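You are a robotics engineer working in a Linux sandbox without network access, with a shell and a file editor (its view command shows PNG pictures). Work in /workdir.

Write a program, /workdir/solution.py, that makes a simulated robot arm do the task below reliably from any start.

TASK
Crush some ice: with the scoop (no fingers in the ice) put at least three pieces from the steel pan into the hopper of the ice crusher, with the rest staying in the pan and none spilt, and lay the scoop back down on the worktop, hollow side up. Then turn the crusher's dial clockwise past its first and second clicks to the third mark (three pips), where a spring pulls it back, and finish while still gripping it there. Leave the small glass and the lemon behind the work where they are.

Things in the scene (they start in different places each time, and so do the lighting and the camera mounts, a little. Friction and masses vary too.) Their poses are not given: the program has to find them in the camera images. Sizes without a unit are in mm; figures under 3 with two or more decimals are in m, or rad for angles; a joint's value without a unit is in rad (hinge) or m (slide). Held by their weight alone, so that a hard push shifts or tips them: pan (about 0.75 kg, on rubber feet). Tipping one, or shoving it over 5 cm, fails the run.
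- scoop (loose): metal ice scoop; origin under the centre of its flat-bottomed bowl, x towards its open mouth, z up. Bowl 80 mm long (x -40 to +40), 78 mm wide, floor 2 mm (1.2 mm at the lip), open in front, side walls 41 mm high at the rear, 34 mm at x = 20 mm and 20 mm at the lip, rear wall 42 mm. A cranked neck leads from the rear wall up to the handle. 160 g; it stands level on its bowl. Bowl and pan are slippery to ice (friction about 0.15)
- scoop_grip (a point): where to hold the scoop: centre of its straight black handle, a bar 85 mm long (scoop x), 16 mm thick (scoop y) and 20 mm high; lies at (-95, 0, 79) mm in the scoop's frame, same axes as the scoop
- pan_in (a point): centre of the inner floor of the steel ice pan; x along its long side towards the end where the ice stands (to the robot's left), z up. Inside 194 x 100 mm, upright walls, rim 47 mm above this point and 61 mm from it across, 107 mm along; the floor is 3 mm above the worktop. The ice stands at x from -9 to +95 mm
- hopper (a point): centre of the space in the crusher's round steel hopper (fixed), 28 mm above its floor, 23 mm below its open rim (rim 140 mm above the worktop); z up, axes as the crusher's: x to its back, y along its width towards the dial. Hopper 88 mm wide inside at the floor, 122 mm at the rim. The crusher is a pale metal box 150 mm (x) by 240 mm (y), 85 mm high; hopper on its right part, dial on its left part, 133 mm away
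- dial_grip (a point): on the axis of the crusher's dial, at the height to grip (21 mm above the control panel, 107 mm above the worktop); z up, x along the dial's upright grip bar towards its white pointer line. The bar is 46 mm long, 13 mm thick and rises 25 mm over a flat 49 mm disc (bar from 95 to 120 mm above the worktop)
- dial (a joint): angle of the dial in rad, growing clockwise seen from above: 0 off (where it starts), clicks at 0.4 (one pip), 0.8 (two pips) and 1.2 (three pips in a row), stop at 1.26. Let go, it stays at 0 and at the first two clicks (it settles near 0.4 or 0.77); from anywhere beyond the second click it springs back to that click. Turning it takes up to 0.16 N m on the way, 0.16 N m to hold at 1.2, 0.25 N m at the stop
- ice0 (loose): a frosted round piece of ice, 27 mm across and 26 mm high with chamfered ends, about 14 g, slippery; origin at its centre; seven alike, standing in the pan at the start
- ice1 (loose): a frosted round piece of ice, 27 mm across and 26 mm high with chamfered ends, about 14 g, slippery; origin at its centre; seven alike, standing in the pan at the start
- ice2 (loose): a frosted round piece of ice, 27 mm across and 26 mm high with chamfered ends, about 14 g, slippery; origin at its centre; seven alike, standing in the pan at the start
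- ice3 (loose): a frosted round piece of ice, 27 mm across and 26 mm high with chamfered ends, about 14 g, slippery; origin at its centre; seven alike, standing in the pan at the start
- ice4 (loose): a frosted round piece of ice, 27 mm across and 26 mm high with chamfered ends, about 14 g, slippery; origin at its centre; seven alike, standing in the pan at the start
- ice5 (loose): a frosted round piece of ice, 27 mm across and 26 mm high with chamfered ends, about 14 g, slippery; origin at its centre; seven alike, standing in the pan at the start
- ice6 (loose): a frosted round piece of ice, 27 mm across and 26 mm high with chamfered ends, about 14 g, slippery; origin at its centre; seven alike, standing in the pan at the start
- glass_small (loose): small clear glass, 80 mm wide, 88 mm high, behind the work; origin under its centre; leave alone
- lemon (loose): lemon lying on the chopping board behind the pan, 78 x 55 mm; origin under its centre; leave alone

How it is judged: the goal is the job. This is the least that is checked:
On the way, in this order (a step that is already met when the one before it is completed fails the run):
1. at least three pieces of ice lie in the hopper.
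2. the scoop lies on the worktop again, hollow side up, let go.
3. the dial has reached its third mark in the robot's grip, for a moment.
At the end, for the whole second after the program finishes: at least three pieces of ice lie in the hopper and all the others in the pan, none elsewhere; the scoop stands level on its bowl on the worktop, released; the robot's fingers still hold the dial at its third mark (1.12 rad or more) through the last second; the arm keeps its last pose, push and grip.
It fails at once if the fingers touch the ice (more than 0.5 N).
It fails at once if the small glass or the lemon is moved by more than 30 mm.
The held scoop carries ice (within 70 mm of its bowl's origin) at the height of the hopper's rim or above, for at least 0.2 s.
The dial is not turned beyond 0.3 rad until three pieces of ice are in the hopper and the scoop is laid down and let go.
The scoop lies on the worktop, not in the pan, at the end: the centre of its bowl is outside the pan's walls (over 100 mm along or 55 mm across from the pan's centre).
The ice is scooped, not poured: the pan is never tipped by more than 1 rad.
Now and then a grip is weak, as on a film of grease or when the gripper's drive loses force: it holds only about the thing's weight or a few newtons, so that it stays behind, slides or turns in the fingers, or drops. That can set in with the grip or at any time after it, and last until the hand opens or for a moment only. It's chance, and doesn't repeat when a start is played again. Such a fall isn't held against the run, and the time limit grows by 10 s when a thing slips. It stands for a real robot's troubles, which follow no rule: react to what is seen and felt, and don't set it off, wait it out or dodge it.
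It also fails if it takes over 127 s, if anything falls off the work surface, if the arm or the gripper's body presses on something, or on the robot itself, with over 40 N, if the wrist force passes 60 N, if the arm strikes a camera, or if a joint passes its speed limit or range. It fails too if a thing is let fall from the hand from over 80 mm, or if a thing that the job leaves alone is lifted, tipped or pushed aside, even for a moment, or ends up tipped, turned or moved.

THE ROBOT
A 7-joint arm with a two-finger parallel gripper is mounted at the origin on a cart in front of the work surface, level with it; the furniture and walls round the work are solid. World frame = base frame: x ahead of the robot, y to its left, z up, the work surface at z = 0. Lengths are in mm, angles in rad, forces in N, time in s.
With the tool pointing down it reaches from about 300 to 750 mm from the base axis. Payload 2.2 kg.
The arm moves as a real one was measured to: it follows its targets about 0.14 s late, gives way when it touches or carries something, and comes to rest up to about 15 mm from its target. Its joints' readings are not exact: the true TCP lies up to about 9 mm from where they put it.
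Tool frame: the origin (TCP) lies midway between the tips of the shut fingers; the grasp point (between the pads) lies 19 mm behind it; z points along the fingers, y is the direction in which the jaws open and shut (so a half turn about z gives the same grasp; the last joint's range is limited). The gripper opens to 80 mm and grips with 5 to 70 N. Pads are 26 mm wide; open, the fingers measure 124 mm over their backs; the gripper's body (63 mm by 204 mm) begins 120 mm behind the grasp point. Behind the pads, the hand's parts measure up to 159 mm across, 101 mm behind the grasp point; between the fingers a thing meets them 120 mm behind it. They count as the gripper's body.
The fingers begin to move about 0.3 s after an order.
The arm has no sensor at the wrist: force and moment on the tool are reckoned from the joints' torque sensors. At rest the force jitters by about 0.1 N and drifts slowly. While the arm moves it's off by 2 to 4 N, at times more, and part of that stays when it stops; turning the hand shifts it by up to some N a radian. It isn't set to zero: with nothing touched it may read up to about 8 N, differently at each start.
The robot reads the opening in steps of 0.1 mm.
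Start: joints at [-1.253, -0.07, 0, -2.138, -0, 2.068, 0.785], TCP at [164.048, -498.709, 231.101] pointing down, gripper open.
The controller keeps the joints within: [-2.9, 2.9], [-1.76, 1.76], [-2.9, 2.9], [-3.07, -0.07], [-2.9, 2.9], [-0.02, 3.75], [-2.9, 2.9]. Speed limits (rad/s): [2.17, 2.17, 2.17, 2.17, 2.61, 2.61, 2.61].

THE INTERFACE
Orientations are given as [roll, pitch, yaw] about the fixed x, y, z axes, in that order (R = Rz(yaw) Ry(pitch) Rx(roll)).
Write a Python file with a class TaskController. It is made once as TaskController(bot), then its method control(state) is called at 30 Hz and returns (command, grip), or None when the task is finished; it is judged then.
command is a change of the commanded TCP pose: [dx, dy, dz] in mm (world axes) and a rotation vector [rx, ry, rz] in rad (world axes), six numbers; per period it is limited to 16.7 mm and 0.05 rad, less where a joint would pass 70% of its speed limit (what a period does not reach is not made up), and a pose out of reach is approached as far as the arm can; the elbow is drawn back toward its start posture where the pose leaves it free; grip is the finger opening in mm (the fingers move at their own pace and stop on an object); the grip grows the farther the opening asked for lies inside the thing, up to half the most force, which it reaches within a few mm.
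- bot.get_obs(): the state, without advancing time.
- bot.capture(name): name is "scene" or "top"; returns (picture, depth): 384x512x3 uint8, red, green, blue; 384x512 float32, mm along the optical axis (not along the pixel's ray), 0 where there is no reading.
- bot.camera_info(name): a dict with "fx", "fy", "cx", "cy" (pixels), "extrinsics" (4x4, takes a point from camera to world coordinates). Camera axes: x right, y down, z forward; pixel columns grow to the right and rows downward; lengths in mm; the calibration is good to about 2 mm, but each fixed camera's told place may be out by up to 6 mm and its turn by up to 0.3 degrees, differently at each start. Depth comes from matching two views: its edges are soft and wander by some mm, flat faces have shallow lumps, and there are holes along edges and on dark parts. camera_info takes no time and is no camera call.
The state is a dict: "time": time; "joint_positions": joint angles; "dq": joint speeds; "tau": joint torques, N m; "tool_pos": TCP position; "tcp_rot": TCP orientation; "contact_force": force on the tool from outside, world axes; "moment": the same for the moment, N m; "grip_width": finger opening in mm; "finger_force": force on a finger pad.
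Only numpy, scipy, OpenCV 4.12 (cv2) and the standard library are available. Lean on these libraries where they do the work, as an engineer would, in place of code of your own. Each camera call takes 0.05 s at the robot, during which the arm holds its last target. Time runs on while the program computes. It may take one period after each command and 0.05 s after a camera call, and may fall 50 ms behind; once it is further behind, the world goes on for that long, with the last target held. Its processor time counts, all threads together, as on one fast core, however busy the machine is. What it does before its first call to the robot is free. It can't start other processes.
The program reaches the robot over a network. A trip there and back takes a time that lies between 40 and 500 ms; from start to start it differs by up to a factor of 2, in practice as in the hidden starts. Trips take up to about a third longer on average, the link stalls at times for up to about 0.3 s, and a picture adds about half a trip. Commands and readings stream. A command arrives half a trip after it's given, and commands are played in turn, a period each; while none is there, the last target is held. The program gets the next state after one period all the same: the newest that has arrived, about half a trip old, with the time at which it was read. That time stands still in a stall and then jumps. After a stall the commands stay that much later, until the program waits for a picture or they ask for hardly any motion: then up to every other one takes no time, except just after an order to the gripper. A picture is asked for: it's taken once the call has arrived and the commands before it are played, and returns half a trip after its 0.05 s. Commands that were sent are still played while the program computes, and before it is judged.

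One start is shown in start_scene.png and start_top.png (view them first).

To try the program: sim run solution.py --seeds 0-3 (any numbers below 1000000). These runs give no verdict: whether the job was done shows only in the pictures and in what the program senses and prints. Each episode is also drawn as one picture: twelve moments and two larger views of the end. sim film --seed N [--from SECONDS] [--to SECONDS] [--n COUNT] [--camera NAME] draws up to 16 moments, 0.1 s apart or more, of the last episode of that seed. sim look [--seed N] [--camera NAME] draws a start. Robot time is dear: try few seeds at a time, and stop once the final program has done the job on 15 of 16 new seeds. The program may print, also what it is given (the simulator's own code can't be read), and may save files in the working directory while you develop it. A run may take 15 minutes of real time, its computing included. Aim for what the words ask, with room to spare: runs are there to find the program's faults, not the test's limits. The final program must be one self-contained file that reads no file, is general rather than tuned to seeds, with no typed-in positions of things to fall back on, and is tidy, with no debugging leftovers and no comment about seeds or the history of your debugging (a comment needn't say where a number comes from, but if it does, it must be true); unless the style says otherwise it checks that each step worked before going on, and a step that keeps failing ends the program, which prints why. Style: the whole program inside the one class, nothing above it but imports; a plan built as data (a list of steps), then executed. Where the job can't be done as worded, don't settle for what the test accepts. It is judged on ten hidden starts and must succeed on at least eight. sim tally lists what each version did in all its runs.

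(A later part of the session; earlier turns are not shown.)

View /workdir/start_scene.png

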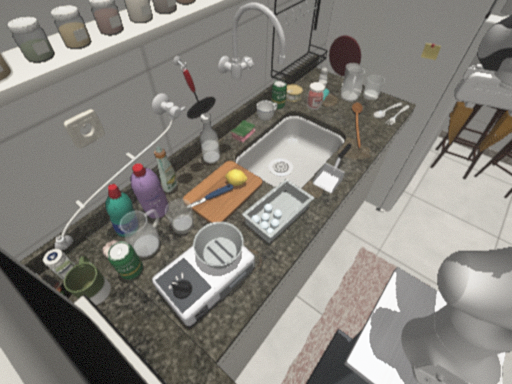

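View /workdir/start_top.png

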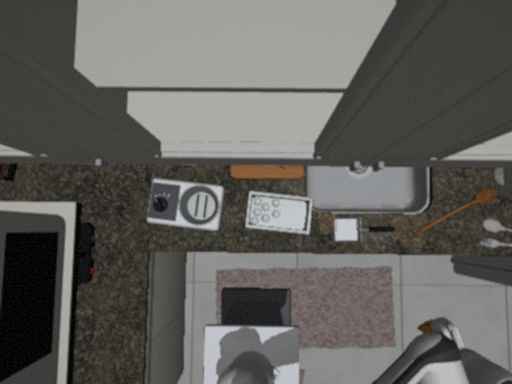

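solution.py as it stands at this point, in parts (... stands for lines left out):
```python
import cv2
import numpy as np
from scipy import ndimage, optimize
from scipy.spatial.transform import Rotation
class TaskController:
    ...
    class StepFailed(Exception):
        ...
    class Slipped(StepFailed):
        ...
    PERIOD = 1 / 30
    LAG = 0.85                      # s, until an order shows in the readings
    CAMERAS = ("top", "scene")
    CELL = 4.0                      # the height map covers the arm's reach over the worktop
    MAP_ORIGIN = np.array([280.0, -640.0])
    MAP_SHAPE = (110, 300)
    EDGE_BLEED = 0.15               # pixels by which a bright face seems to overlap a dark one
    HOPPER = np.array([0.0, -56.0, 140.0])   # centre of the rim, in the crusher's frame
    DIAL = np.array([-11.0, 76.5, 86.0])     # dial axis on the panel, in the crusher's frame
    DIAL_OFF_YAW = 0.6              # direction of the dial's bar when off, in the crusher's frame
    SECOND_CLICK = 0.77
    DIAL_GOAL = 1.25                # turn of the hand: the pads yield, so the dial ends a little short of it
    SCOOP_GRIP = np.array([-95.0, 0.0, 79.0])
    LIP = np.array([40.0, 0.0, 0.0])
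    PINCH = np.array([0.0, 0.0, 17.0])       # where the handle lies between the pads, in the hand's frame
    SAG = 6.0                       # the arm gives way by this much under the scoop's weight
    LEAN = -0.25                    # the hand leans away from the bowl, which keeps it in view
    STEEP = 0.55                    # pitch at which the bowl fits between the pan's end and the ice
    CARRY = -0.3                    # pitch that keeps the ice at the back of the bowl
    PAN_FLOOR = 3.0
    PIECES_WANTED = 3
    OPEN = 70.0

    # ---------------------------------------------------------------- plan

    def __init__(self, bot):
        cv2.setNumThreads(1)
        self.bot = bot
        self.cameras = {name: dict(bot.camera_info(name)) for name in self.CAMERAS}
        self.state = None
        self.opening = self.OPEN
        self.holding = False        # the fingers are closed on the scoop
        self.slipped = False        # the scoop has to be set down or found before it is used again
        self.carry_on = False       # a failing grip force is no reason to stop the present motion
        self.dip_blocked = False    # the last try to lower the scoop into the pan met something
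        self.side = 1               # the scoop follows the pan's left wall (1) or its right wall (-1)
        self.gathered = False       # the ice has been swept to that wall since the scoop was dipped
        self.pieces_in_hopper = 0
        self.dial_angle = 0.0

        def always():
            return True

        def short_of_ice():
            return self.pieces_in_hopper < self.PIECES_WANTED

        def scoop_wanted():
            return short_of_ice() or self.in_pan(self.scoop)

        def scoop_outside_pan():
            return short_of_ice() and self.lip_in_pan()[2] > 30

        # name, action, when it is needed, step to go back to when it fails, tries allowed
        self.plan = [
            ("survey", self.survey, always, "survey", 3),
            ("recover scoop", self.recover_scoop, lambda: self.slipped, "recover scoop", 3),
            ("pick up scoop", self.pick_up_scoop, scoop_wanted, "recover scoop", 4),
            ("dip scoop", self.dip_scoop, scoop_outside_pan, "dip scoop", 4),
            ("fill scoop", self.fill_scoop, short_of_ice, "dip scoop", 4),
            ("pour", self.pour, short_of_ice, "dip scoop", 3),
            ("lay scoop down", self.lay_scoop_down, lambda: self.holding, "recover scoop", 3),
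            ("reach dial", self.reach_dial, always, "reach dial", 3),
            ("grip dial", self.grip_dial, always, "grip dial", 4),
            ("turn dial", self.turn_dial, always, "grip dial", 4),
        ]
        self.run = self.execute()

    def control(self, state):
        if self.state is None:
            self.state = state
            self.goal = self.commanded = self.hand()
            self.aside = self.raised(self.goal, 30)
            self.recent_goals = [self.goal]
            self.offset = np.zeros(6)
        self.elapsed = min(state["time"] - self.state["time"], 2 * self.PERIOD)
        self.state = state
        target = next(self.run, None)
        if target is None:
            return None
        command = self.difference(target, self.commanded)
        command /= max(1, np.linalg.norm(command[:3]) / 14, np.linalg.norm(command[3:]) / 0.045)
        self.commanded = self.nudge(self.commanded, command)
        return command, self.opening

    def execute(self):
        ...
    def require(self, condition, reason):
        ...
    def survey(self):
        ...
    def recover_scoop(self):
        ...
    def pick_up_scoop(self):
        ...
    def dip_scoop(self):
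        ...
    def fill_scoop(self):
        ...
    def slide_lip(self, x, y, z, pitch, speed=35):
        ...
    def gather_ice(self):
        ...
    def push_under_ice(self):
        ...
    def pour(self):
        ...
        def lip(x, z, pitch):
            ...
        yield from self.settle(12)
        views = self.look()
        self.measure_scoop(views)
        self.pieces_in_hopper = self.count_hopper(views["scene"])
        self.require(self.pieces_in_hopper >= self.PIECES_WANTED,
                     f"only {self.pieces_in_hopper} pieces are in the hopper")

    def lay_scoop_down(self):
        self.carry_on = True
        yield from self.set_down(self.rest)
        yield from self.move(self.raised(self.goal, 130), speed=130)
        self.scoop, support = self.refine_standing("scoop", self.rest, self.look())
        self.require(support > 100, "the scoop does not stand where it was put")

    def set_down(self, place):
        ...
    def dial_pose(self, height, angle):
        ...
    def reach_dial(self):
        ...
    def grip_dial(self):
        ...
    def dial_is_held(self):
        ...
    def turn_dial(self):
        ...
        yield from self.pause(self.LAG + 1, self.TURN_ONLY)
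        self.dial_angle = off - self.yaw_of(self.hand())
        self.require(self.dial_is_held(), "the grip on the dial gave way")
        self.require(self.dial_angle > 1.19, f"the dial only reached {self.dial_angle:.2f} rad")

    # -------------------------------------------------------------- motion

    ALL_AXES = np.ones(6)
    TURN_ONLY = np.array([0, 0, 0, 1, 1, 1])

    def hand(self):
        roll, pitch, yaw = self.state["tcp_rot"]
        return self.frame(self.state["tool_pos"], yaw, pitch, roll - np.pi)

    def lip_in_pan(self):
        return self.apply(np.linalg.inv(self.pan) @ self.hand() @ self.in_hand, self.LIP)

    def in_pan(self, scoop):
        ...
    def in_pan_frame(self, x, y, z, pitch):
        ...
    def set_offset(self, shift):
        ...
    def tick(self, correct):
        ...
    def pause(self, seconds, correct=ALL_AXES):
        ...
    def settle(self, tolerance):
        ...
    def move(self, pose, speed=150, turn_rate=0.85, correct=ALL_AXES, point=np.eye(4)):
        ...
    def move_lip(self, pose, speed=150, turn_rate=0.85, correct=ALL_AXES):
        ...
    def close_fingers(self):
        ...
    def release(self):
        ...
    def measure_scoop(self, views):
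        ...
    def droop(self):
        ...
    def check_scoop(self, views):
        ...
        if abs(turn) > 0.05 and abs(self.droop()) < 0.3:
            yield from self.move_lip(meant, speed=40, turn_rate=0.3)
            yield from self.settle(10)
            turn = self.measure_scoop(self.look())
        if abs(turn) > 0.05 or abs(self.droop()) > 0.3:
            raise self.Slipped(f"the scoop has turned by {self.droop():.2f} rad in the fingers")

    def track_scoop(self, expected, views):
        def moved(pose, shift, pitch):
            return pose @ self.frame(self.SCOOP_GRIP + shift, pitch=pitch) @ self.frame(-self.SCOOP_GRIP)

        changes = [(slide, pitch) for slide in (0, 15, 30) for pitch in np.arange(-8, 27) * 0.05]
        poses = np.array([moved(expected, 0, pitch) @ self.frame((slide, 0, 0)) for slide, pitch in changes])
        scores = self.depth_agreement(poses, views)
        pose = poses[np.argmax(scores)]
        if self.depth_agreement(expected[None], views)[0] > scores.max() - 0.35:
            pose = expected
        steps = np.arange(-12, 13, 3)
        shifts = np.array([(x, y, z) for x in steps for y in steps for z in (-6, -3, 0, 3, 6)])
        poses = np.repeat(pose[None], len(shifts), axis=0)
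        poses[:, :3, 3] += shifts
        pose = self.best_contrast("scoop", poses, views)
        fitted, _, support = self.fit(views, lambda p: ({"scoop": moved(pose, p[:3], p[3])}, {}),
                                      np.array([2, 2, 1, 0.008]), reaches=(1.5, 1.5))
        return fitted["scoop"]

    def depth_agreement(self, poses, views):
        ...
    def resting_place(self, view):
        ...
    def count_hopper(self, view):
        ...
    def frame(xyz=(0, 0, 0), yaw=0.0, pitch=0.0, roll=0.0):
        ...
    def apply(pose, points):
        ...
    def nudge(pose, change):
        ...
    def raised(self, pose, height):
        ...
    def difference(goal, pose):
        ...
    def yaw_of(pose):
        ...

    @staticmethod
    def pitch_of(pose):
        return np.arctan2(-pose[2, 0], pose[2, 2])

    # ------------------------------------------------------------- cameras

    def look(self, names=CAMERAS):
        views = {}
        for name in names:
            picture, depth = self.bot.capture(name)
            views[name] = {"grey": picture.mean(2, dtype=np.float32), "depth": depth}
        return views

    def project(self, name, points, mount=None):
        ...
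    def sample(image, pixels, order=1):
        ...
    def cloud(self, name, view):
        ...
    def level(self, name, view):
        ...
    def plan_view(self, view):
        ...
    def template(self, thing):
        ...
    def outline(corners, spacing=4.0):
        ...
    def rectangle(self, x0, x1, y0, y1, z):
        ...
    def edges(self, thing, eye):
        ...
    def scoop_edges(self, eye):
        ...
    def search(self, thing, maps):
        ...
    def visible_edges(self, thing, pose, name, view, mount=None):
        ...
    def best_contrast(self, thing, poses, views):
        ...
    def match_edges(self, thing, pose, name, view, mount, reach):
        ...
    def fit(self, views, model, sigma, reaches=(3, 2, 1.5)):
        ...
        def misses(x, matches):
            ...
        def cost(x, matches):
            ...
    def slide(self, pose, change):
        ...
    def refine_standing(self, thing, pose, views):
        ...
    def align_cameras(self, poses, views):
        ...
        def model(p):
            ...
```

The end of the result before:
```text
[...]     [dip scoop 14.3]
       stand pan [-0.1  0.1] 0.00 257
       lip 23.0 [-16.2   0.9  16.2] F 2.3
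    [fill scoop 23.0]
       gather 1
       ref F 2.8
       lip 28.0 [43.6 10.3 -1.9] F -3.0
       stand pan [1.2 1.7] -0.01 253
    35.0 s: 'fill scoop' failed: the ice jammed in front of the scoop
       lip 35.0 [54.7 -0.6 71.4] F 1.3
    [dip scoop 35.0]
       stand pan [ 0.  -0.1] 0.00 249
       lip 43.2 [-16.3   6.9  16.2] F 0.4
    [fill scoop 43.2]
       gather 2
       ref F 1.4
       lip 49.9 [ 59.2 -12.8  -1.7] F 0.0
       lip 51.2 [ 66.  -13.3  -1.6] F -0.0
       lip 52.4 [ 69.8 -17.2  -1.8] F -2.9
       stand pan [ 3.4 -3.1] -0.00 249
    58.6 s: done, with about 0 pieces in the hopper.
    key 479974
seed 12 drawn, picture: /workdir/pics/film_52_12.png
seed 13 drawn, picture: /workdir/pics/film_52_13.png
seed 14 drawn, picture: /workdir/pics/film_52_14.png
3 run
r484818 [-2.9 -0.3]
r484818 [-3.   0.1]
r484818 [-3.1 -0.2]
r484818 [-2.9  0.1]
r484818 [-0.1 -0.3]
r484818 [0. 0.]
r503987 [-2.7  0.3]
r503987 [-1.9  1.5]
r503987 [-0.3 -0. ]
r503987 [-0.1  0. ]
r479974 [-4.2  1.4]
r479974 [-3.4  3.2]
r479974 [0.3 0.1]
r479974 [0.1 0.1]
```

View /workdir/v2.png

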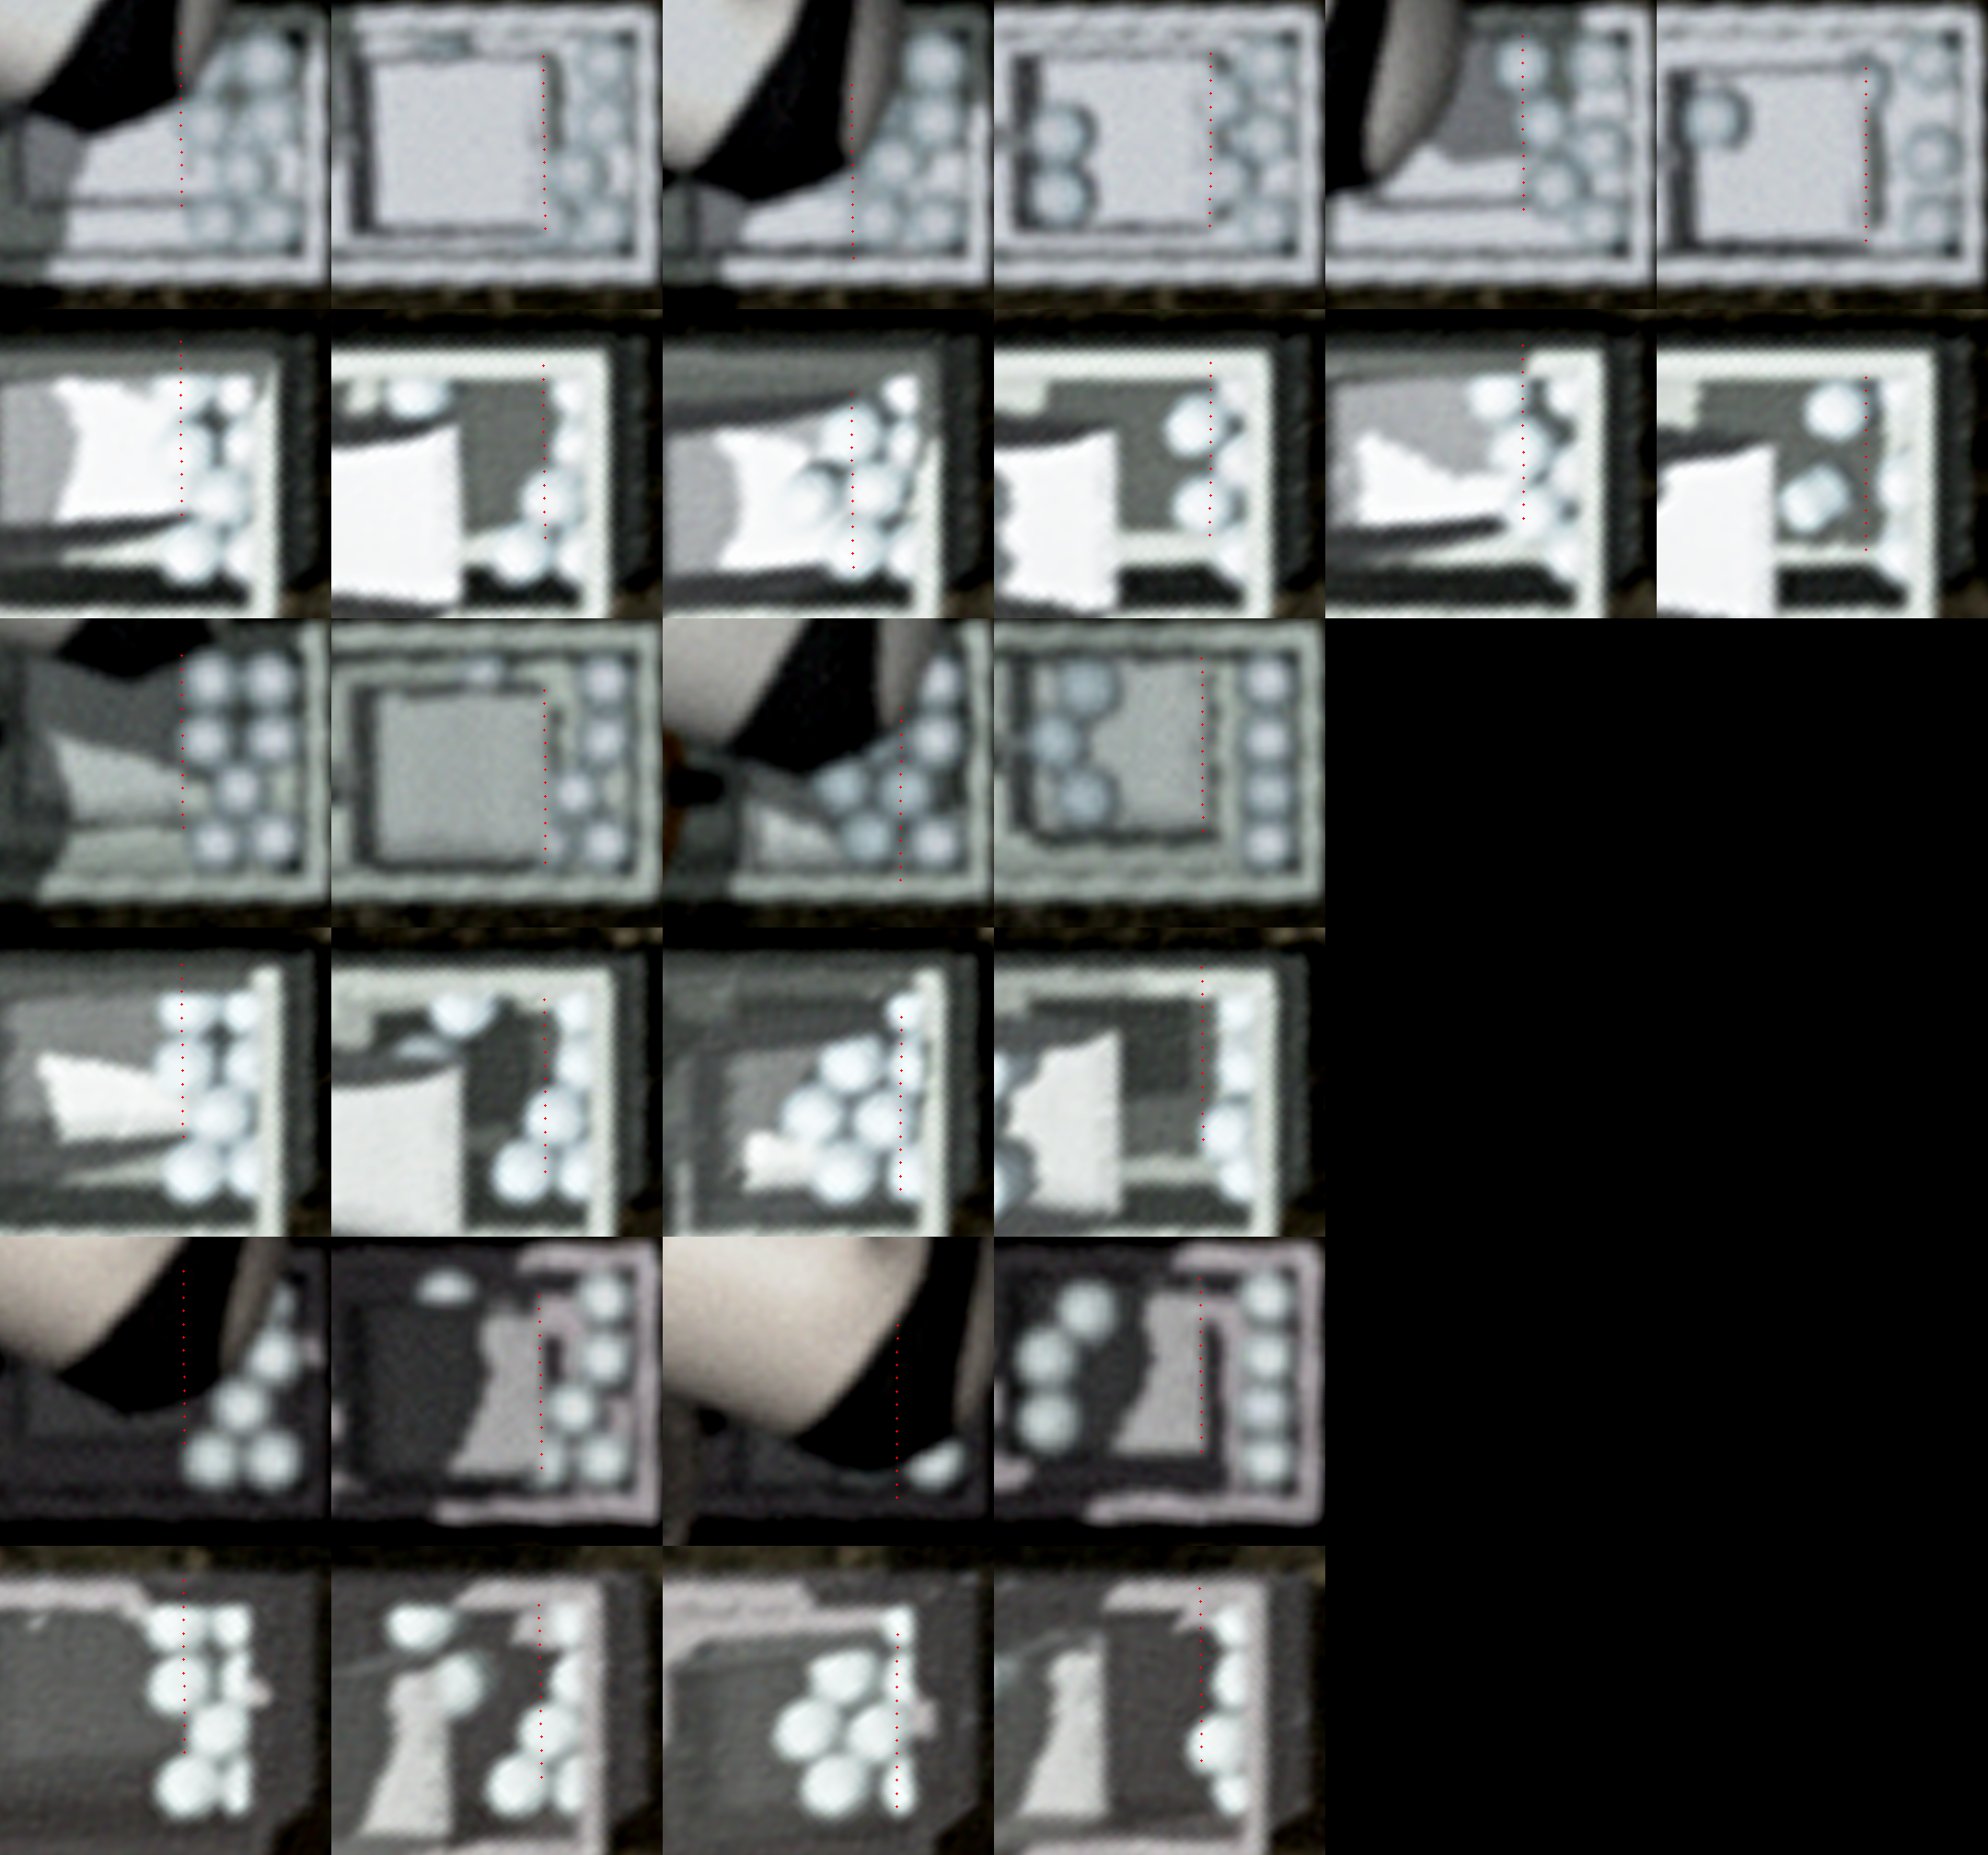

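```bash
cd /workdir && python3 - <<'E'
s=open('solution.py').read()
def R(a,b):
    global s
    assert s.count(a)==1,a
    s=s.replace(a,b)
R("def look(self, names=CAMERAS):\n        views = {}\n        for name in names:","def look(self):\n        views = {}\n        for name in self.CAMERAS:")
R('''        fitted, _, support = self.fit(views, lambda p: ({"scoop": moved(pose, p[:3], p[3])}, {}),
                                      np.array([2, 2, 1, 0.008]), reaches=(1.5, 1.5))
''','''        fitted = self.fit(views, lambda p: ({"scoop": moved(pose, p[:3], p[3])}, {}),
                          np.array([2, 2, 1, 0.008]), reaches=(1.5, 1.5))[0]
''')
R('''    def track_scoop(self, expected, views):
''','''    def track_scoop(self, expected, views):
        """Pose of the held scoop: a big turn or slide in the fingers is found by depth, the rest by its edges."""
''')
R("            self.offset = np.zeros(6)\n","")
R('''        self.state = None
        self.opening = self.OPEN
''','''        self.state = None
        self.elapsed = 0.0          # time between the last two states
        self.goal = None            # where the hand is meant to be
        self.recent_goals = []
        self.offset = np.zeros(6)   # added to the goal, so that the soft arm gets there
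        self.commanded = None
        self.aside = None           # a hand pose that leaves the work in view
        self.opening = self.OPEN
        self.firm_at = 0.0          # when the fingers last pressed firmly

        self.pan = self.crusher = self.scoop = None
        self.rest = None            # where the scoop is laid down
        self.in_hand = None         # pose of the held scoop in the hand's frame
        self.empty_hopper = None    # depth picture from before any ice was poured
        self.panel_height = 0.0     # the hand's height reading above the dial's panel when it touches it
''')
R("            self.recent_goals = [self.goal]\n","")
R('''    ALL_AXES = np.ones(6)
    TURN_ONLY = np.array([0, 0, 0, 1, 1, 1])

''','')
R('''    OPEN = 70.0
''','''    OPEN = 70.0
    ALL_AXES = np.ones(6)           # axes along which the hand's pose is corrected: all of them in free space,
    TURN_ONLY = np.array([0, 0, 0, 1, 1, 1])    # only the turns while it touches something
''')
R('''    def lay_scoop_down(self):
''','''    def lay_scoop_down(self):
        """Stand the scoop on the worktop, lift the open hand away and see that the scoop has stayed."""
''')
open('solution.py','w').write(s)
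E
python3 -m pyflakes solution.py 2>&1 | head; awk 'length>120{print FILENAME": "FNR}' solution.py; sed -n 1,125p solution.py; sim run solution.py --seeds 100-103
```

```text
import cv2
import numpy as np
from scipy import ndimage, optimize
from scipy.spatial.transform import Rotation


class TaskController:
    """Scoop ice from the pan into the crusher, lay the scoop down and hold the dial at its third mark.

    Things are found roughly in a height map, then exactly by fitting their edges in both cameras.
    Poses are 4x4 transforms in mm. The "hand" frame is the tool frame turned half round its x axis,
    so that its z points up like that of the things. Steps are generators that yield once per period.
    """

    class StepFailed(Exception):
        """A step did not work. The message says why."""

    class Slipped(StepFailed):
        """The scoop is no longer firmly in the fingers."""

    PERIOD = 1 / 30
    LAG = 0.85                      # s, until an order shows in the readings
    CAMERAS = ("top", "scene")
    CELL = 4.0                      # the height map covers the arm's reach over the worktop
    MAP_ORIGIN = np.array([280.0, -640.0])
    MAP_SHAPE = (110, 300)
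    EDGE_BLEED = 0.15               # pixels by which a bright face seems to overlap a dark one

    HOPPER = np.array([0.0, -56.0, 140.0])   # centre of the rim, in the crusher's frame
    DIAL = np.array([-11.0, 76.5, 86.0])     # dial axis on the panel, in the crusher's frame
    DIAL_OFF_YAW = 0.6              # direction of the dial's bar when off, in the crusher's frame
    SECOND_CLICK = 0.77
    DIAL_GOAL = 1.25                # turn of the hand: the pads yield, so the dial ends a little short of it
    SCOOP_GRIP = np.array([-95.0, 0.0, 79.0])
    LIP = np.array([40.0, 0.0, 0.0])
    PINCH = np.array([0.0, 0.0, 17.0])       # where the handle lies between the pads, in the hand's frame
    SAG = 6.0                       # the arm gives way by this much under the scoop's weight
    LEAN = -0.25                    # the hand leans away from the bowl, which keeps it in view
    STEEP = 0.55                    # pitch at which the bowl fits between the pan's end and the ice
    CARRY = -0.3                    # pitch that keeps the ice at the back of the bowl
    PAN_FLOOR = 3.0
    PIECES_WANTED = 3
    OPEN = 70.0
    ALL_AXES = np.ones(6)           # axes along which the hand's pose is corrected: all of them in free space,
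    TURN_ONLY = np.array([0, 0, 0, 1, 1, 1])    # only the turns while it touches something

    # ---------------------------------------------------------------- plan

    def __init__(self, bot):
        cv2.setNumThreads(1)
        self.bot = bot
        self.cameras = {name: dict(bot.camera_info(name)) for name in self.CAMERAS}
        self.state = None
        self.elapsed = 0.0          # time between the last two states
        self.goal = None            # where the hand is meant to be
        self.recent_goals = []
        self.offset = np.zeros(6)   # added to the goal, so that the soft arm gets there
        self.commanded = None
        self.aside = None           # a hand pose that leaves the work in view
        self.opening = self.OPEN
        self.firm_at = 0.0          # when the fingers last pressed firmly

        self.pan = self.crusher = self.scoop = None
        self.rest = None            # where the scoop is laid down
        self.in_hand = None         # pose of the held scoop in the hand's frame
        self.empty_hopper = None    # depth picture from before any ice was poured
        self.panel_height = 0.0     # the hand's height reading above the dial's panel when it touches it
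        self.holding = False        # the fingers are closed on the scoop
        self.slipped = False        # the scoop has to be set down or found before it is used again
        self.carry_on = False       # a failing grip force is no reason to stop the present motion
        self.dip_blocked = False    # the last try to lower the scoop into the pan met something
        self.side = 1               # the scoop follows the pan's left wall (1) or its right wall (-1)
        self.gathered = False       # the ice has been swept to that wall since the scoop was dipped
        self.pieces_in_hopper = 0
        self.dial_angle = 0.0

        def always():
            return True

        def short_of_ice():
            return self.pieces_in_hopper < self.PIECES_WANTED

        def scoop_wanted():
            return short_of_ice() or self.in_pan(self.scoop)

        def scoop_outside_pan():
            return short_of_ice() and self.lip_in_pan()[2] > 30

        # name, action, when it is needed, step to go back to when it fails, tries allowed
        self.plan = [
            ("survey", self.survey, always, "survey", 3),
            ("recover scoop", self.recover_scoop, lambda: self.slipped, "recover scoop", 3),
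            ("pick up scoop", self.pick_up_scoop, scoop_wanted, "recover scoop", 4),
            ("dip scoop", self.dip_scoop, scoop_outside_pan, "dip scoop", 4),
            ("fill scoop", self.fill_scoop, short_of_ice, "dip scoop", 4),
            ("pour", self.pour, short_of_ice, "dip scoop", 3),
            ("lay scoop down", self.lay_scoop_down, lambda: self.holding, "recover scoop", 3),
            ("reach dial", self.reach_dial, always, "reach dial", 3),
            ("grip dial", self.grip_dial, always, "grip dial", 4),
            ("turn dial", self.turn_dial, always, "grip dial", 4),
        ]
        self.run = self.execute()

    def control(self, state):
        if self.state is None:
            self.state = state
            self.goal = self.commanded = self.hand()
            self.aside = self.raised(self.goal, 30)
        self.elapsed = min(state["time"] - self.state["time"], 2 * self.PERIOD)
        self.state = state
        target = next(self.run, None)
        if target is None:
            return None
        command = self.difference(target, self.commanded)
        command /= max(1, np.linalg.norm(command[:3]) / 14, np.linalg.norm(command[3:]) / 0.045)
        self.commanded = self.nudge(self.commanded, command)
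        return command, self.opening

    def execute(self):
        names = [step[0] for step in self.plan]
        failures = dict.fromkeys(names, 0)
        index = 0
        while index < len(self.plan):
            name, action, needed, go_back_to, tries = self.plan[index]
            self.carry_on = False
seed 100: ran (74.28 s, 1.32 s of it while the program computed)
  peaks (forces smoothed over 0.04 s; joint_speed as a share of its limit): {'wrist_N': 9.59, 'joint_speed': 0.64}
  printed:
    72.6 s: done, with about 4 pieces in the hopper.
seed 101: ran (76.91 s, 1.39 s of it while the program computed)
  peaks (forces smoothed over 0.04 s; joint_speed as a share of its limit): {'wrist_N': 9.13, 'joint_speed': 0.61}
  printed:
    75.1 s: done, with about 4 pieces in the hopper.
seed 102: ran (78.57 s, 1.38 s of it while the program computed)
  peaks (forces smoothed over 0.04 s; joint_speed as a share of its limit): {'wrist_N': 12.77, 'joint_speed': 0.62}
  printed:
    76.9 s: done, with about 4 pieces in the hopper.
seed 103: ran (77.29 s, 1.39 s of it while the program computed)
  peaks (forces smoothed over 0.04 s; joint_speed as a share of its limit): {'wrist_N': 12.86, 'joint_speed': 0.53}
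  printed:
    75.4 s: done, with about 4 pieces in the hopper.
seed 100 drawn, picture: /workdir/pics/film_56_100.png
seed 101 drawn, picture: /workdir/pics/film_56_101.png
seed 102 drawn, picture: /workdir/pics/film_56_102.png
seed 103 drawn, picture: /workdir/pics/film_56_103.png
4 run
```

```bash
cd /workdir && cat > ends.py <<'E'
import sys,glob,cv2,numpy as np,os
R=[]
for s in sys.argv[1:]:
    f=max(glob.glob('pics/film_*_%s.png'%s),key=os.path.getmtime); im=cv2.imread(f)
    a=cv2.resize(im[855:995,100:500],None,fx=2.5,fy=2.5,interpolation=2); cv2.putText(a,s,(4,20),0,.7,(0,255,255),2); R.append(a)
R+=[R[0]*0]*(len(R)%2); cv2.imwrite('v.png',np.vstack([np.hstack(R[i:i+2]) for i in range(0,len(R),2)]))
E
python3 ends.py 100 101 102 103
```

View /workdir/v.png

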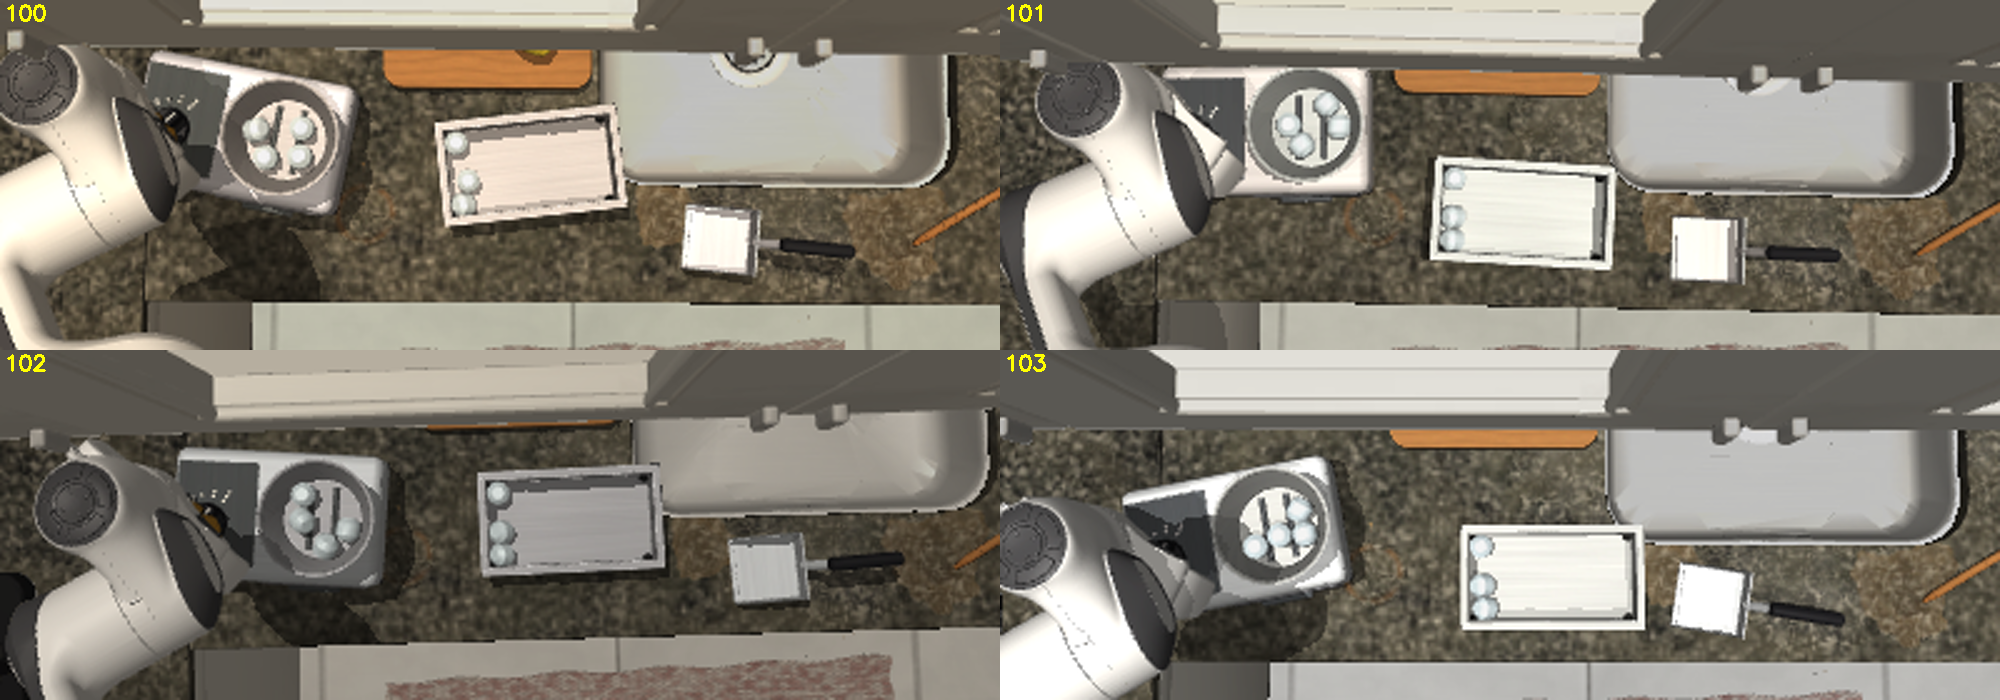

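```bash
cd /workdir && sim run solution.py --seeds 104-109 | grep -v drawn; python3 ends.py 104 105 106 107 108 109
```

View /workdir/v.png

```text
seed 104: ran (74.2 s, 1.44 s of it while the program computed)
  peaks (forces smoothed over 0.04 s; joint_speed as a share of its limit): {'wrist_N': 8.47, 'joint_speed': 0.63}
  printed:
    72.6 s: done, with about 4 pieces in the hopper.
seed 105: ran (77.69 s, 1.39 s of it while the program computed)
  peaks (forces smoothed over 0.04 s; joint_speed as a share of its limit): {'wrist_N': 8.1, 'joint_speed': 0.58}
  printed:
    75.9 s: done, with about 4 pieces in the hopper.
seed 106: ran (79.31 s, 1.45 s of it while the program computed)
  peaks (forces smoothed over 0.04 s; joint_speed as a share of its limit): {'wrist_N': 12.38, 'joint_speed': 0.58}
  printed:
    77.5 s: done, with about 4 pieces in the hopper.
seed 107: ran (76.76 s, 1.39 s of it while the program computed)
  peaks (forces smoothed over 0.04 s; joint_speed as a share of its limit): {'wrist_N': 10.83, 'joint_speed': 0.51}
  printed:
    75.0 s: done, with about 4 pieces in the hopper.
seed 108: ran (73.1 s, 1.42 s of it while the program computed)
  peaks (forces smoothed over 0.04 s; joint_speed as a share of its limit): {'wrist_N': 10.14, 'joint_speed': 0.61}
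  printed:
    71.4 s: done, with about 4 pieces in the hopper.
seed 109: ran (77.11 s, 1.24 s of it while the program computed)
  peaks (forces smoothed over 0.04 s; joint_speed as a share of its limit): {'wrist_N': 9.32, 'joint_speed': 0.6}
  printed:
    75.3 s: done, with about 4 pieces in the hopper.
6 run
```

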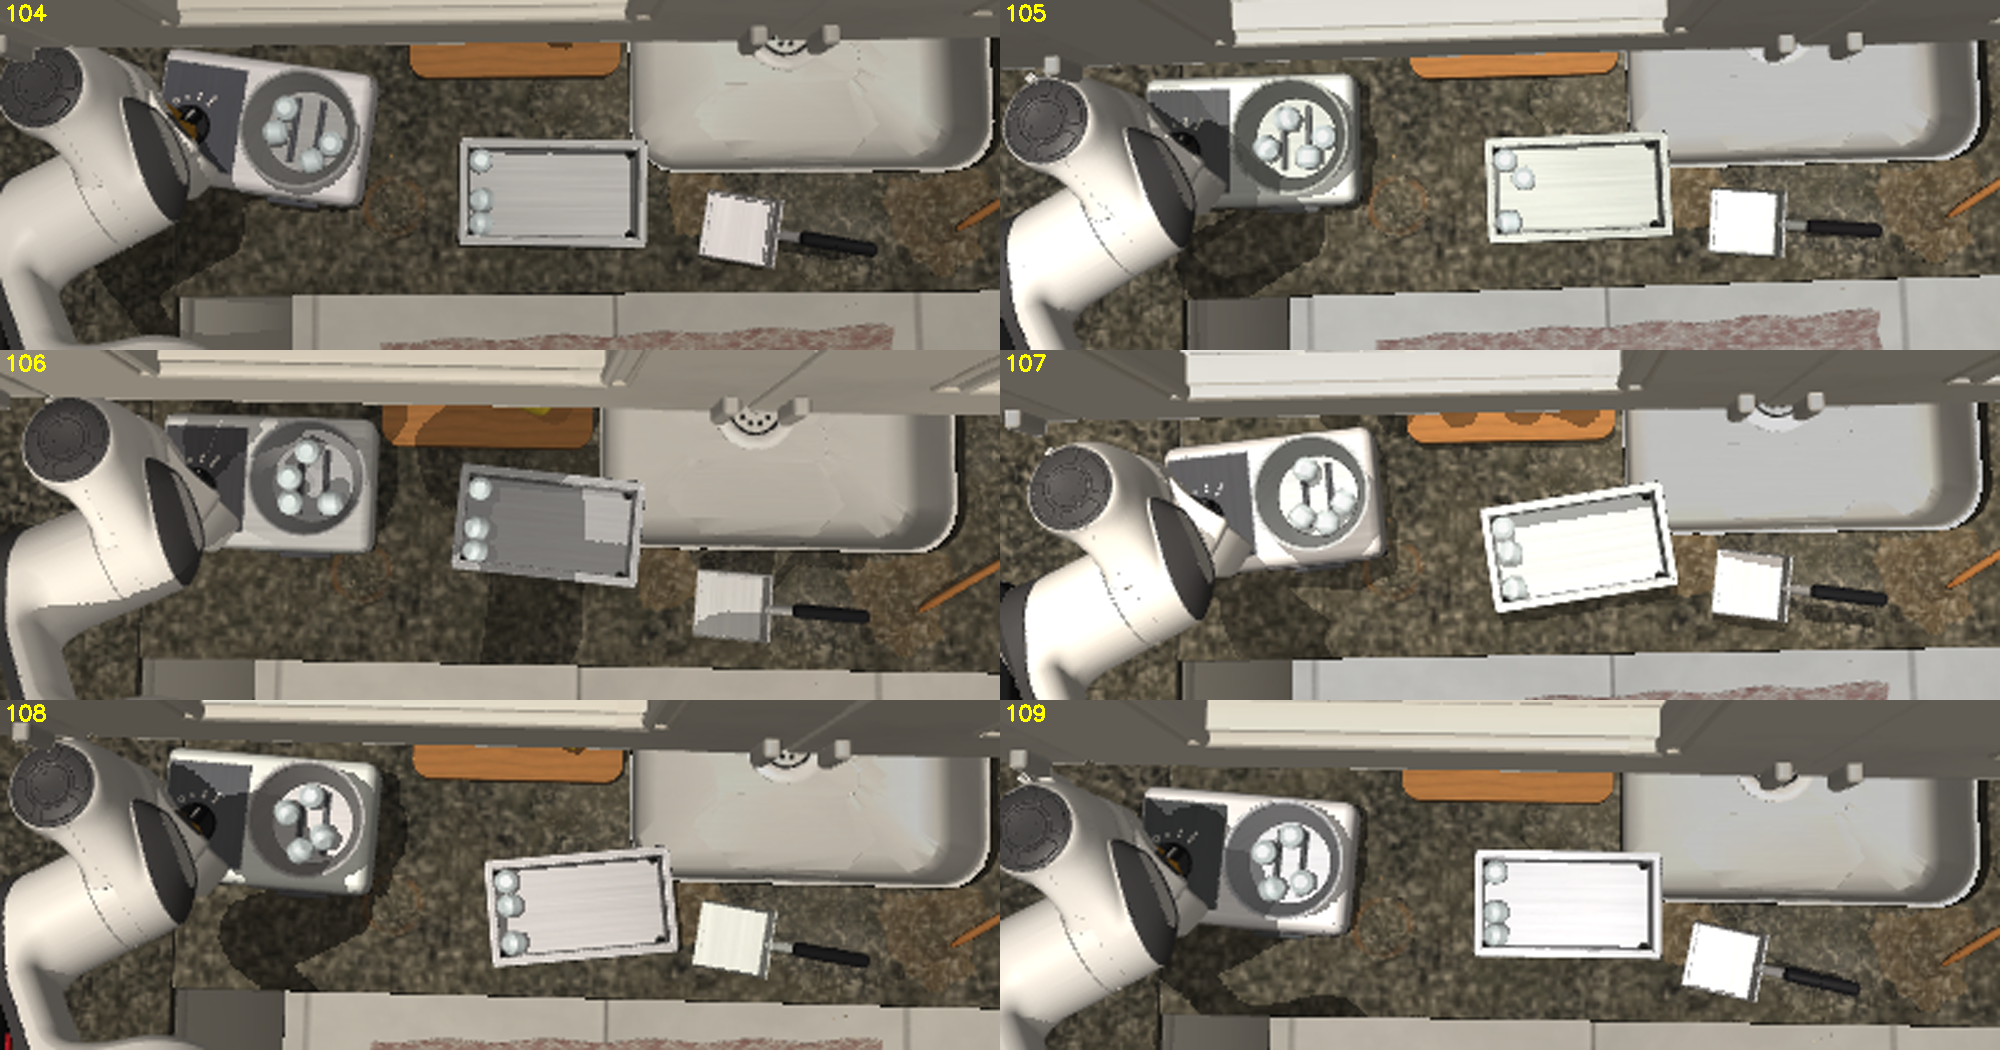

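```bash
cd /workdir && sim run solution.py --seeds 110-115 | grep -v drawn; python3 ends.py 110 111 112 113 114 115; sim tally | tail -4
```

View /workdir/v.png

```text
seed 110: ran (74.28 s, 1.9 s of it while the program computed)
  peaks (forces smoothed over 0.04 s; joint_speed as a share of its limit): {'wrist_N': 9.06, 'joint_speed': 0.59}
  printed:
    72.7 s: done, with about 4 pieces in the hopper.
seed 111: ran (78.56 s, 1.24 s of it while the program computed)
  peaks (forces smoothed over 0.04 s; joint_speed as a share of its limit): {'wrist_N': 13.28, 'joint_speed': 0.6}
  printed:
    76.7 s: done, with about 4 pieces in the hopper.
seed 112: ran (74.95 s, 1.27 s of it while the program computed)
  peaks (forces smoothed over 0.04 s; joint_speed as a share of its limit): {'wrist_N': 12.35, 'joint_speed': 0.61}
  printed:
    73.3 s: done, with about 4 pieces in the hopper.
seed 113: ran (94.02 s, 2.01 s of it while the program computed)
  peaks (forces smoothed over 0.04 s; joint_speed as a share of its limit): {'wrist_N': 12.58, 'joint_speed': 0.58}
  printed:
    10.8 s: 'pick up scoop' failed: the fingers did not close firmly on the handle
    92.1 s: done, with about 4 pieces in the hopper.
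seed 114: ran (73.22 s, 1.53 s of it while the program computed)
  peaks (forces smoothed over 0.04 s; joint_speed as a share of its limit): {'wrist_N': 12.72, 'joint_speed': 0.55}
  printed:
    71.5 s: done, with about 4 pieces in the hopper.
seed 115: ran (76.6 s, 1.35 s of it while the program computed)
  peaks (forces smoothed over 0.04 s; joint_speed as a share of its limit): {'wrist_N': 12.43, 'joint_speed': 0.59}
  printed:
    74.9 s: done, with about 4 pieces in the hopper.
6 run
version 19, dev.py: 4 runs, on seeds 15-18; peak wrist force 13 N, highest fall 51 mm, largest shift of a thing to be left alone 0 mm
version 20, dev.py: 4 runs, on seeds 12-13,15-16; peak wrist force 11 N, highest fall 8 mm, largest shift of a thing to be left alone 0 mm
version 21, dev.py: 3 runs, on seeds 12-14; peak wrist force 10 N, highest fall 33 mm, largest shift of a thing to be left alone 0 mm
version 22, solution.py as it stands: 16 runs, on seeds 100-115; peak wrist force 13 N, highest fall 51 mm, largest shift of a thing to be left alone 0 mm
```

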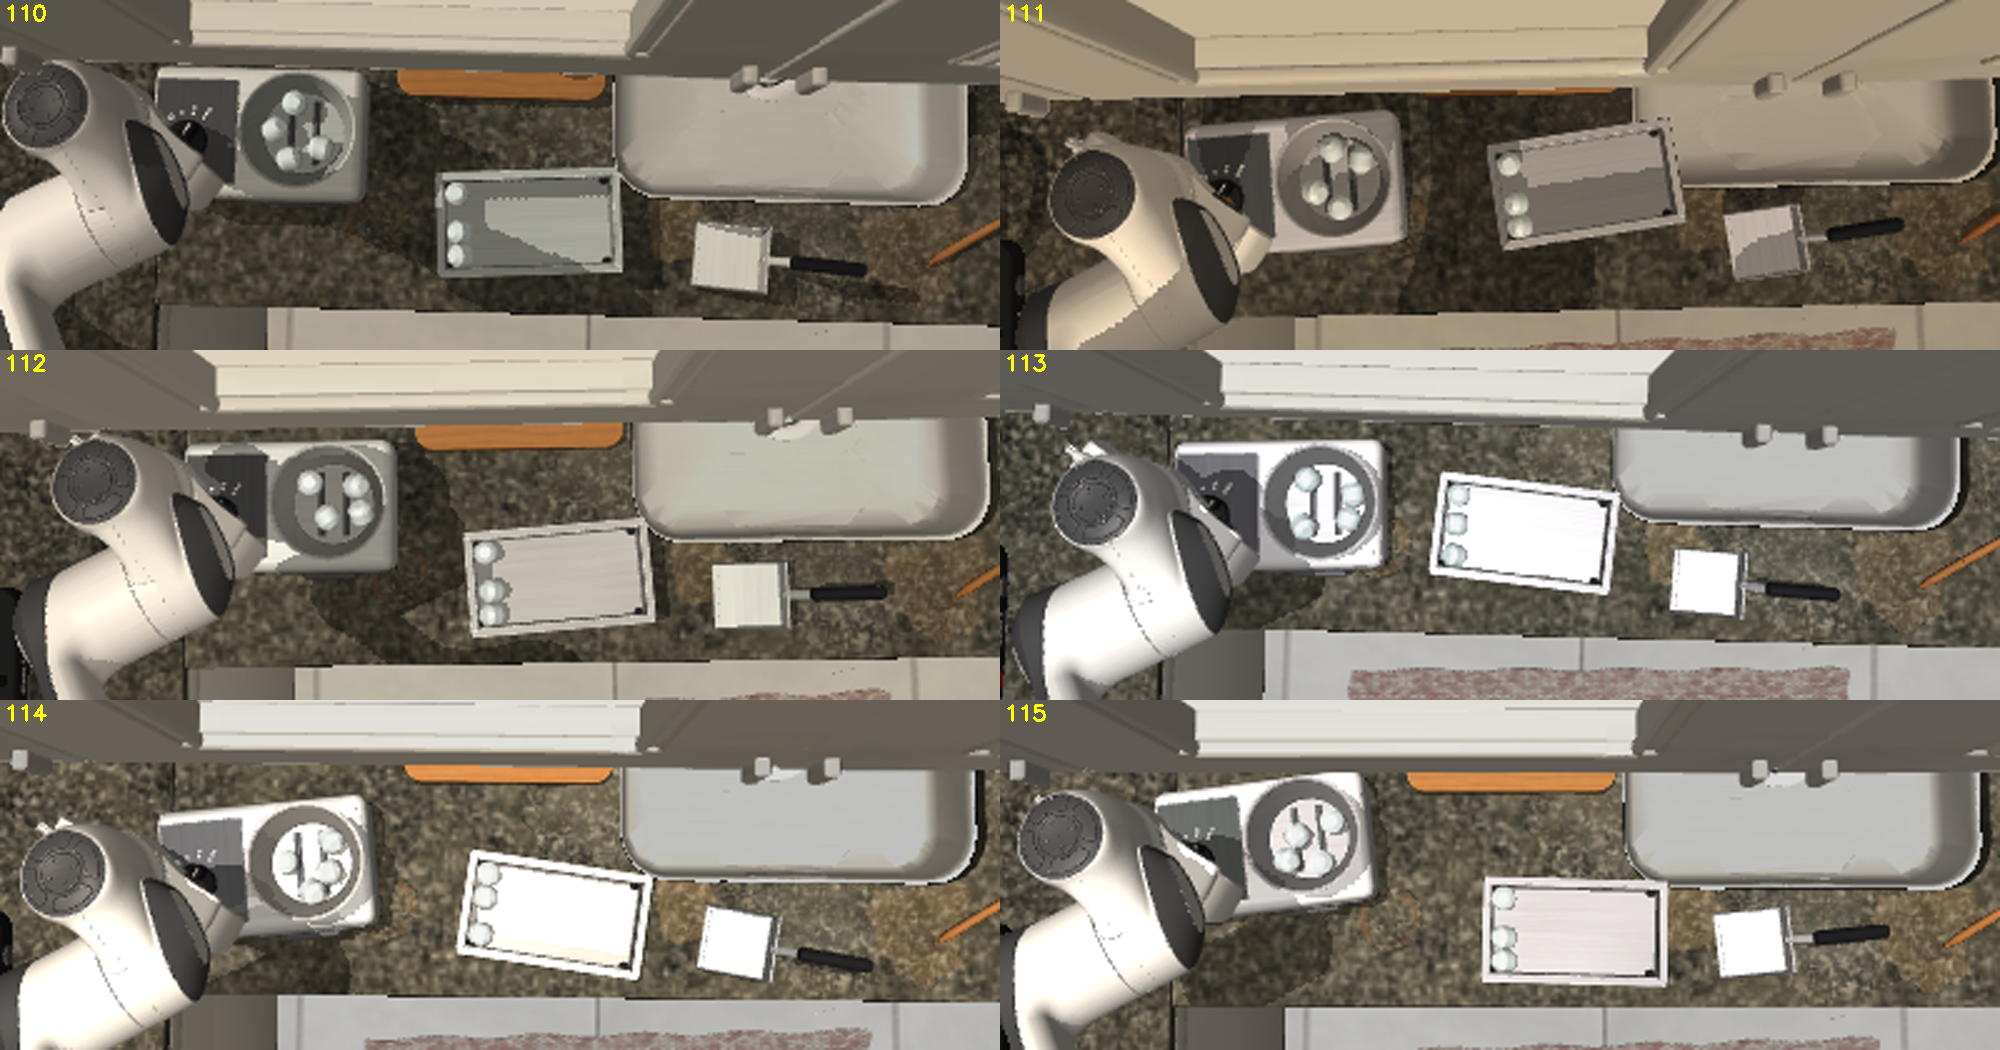

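```bash
cd /workdir && python3 - <<'E'
import glob,cv2,os,numpy as np
R=[]
for s,(x,y) in {100:(168,903),102:(183,921),108:(178,902),114:(179,925)}.items():
    im=cv2.imread(max(glob.glob('pics/film_*_%s.png'%s),key=os.path.getmtime)); R.append(cv2.resize(np.clip(im[y-20:y+20,x-20:x+20]*1.5,0,255).astype('u1'),None,fx=10,fy=10,interpolation=2))
cv2.imwrite('v.png',np.hstack(R))
E
sim film --seed 113 --from 7 --to 28 --n 12 --camera scene | tee f.txt; cp $(grep -o '/workdir/pics/[^ ]*png' f.txt | head -1) v2.png
```

View /workdir/v.png

View /workdir/v2.png

```text
picture: /workdir/pics/part_1_113.png
```

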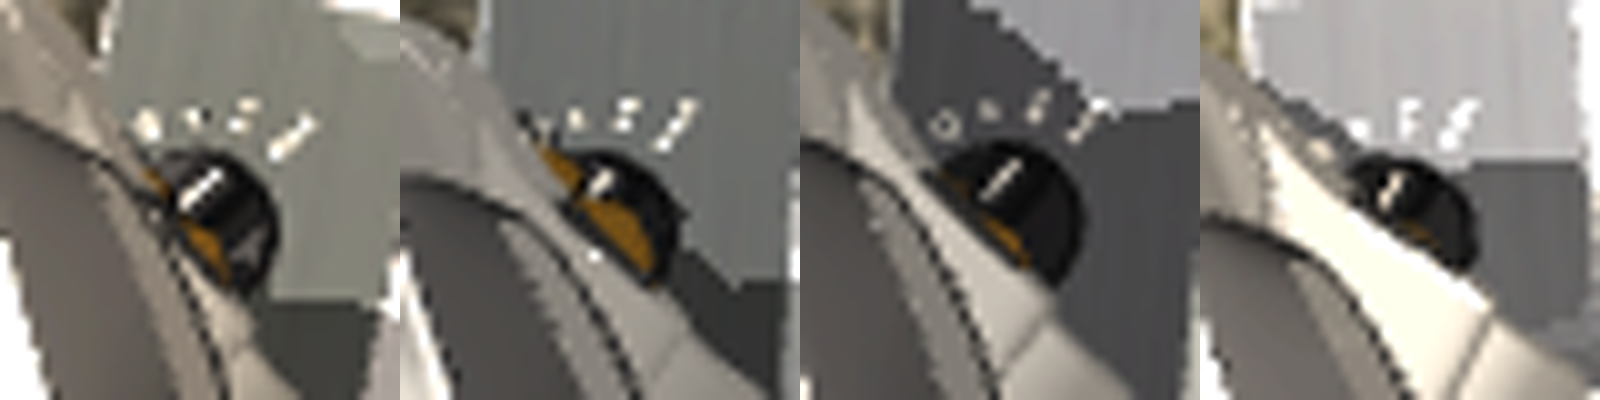

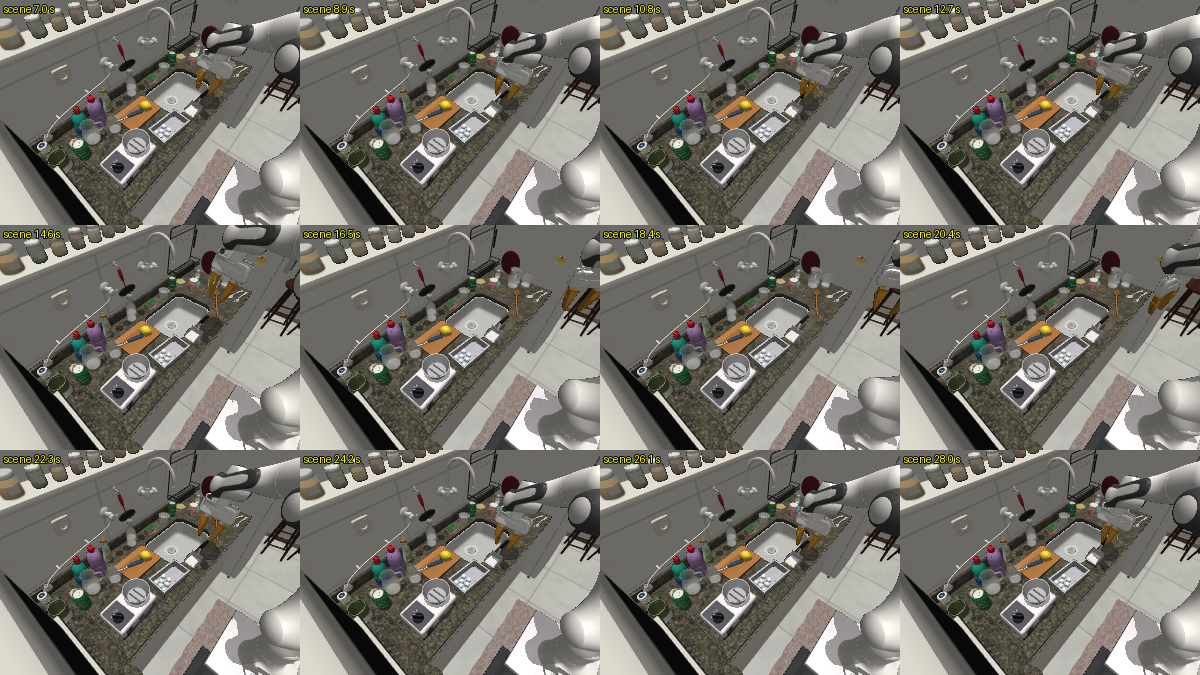

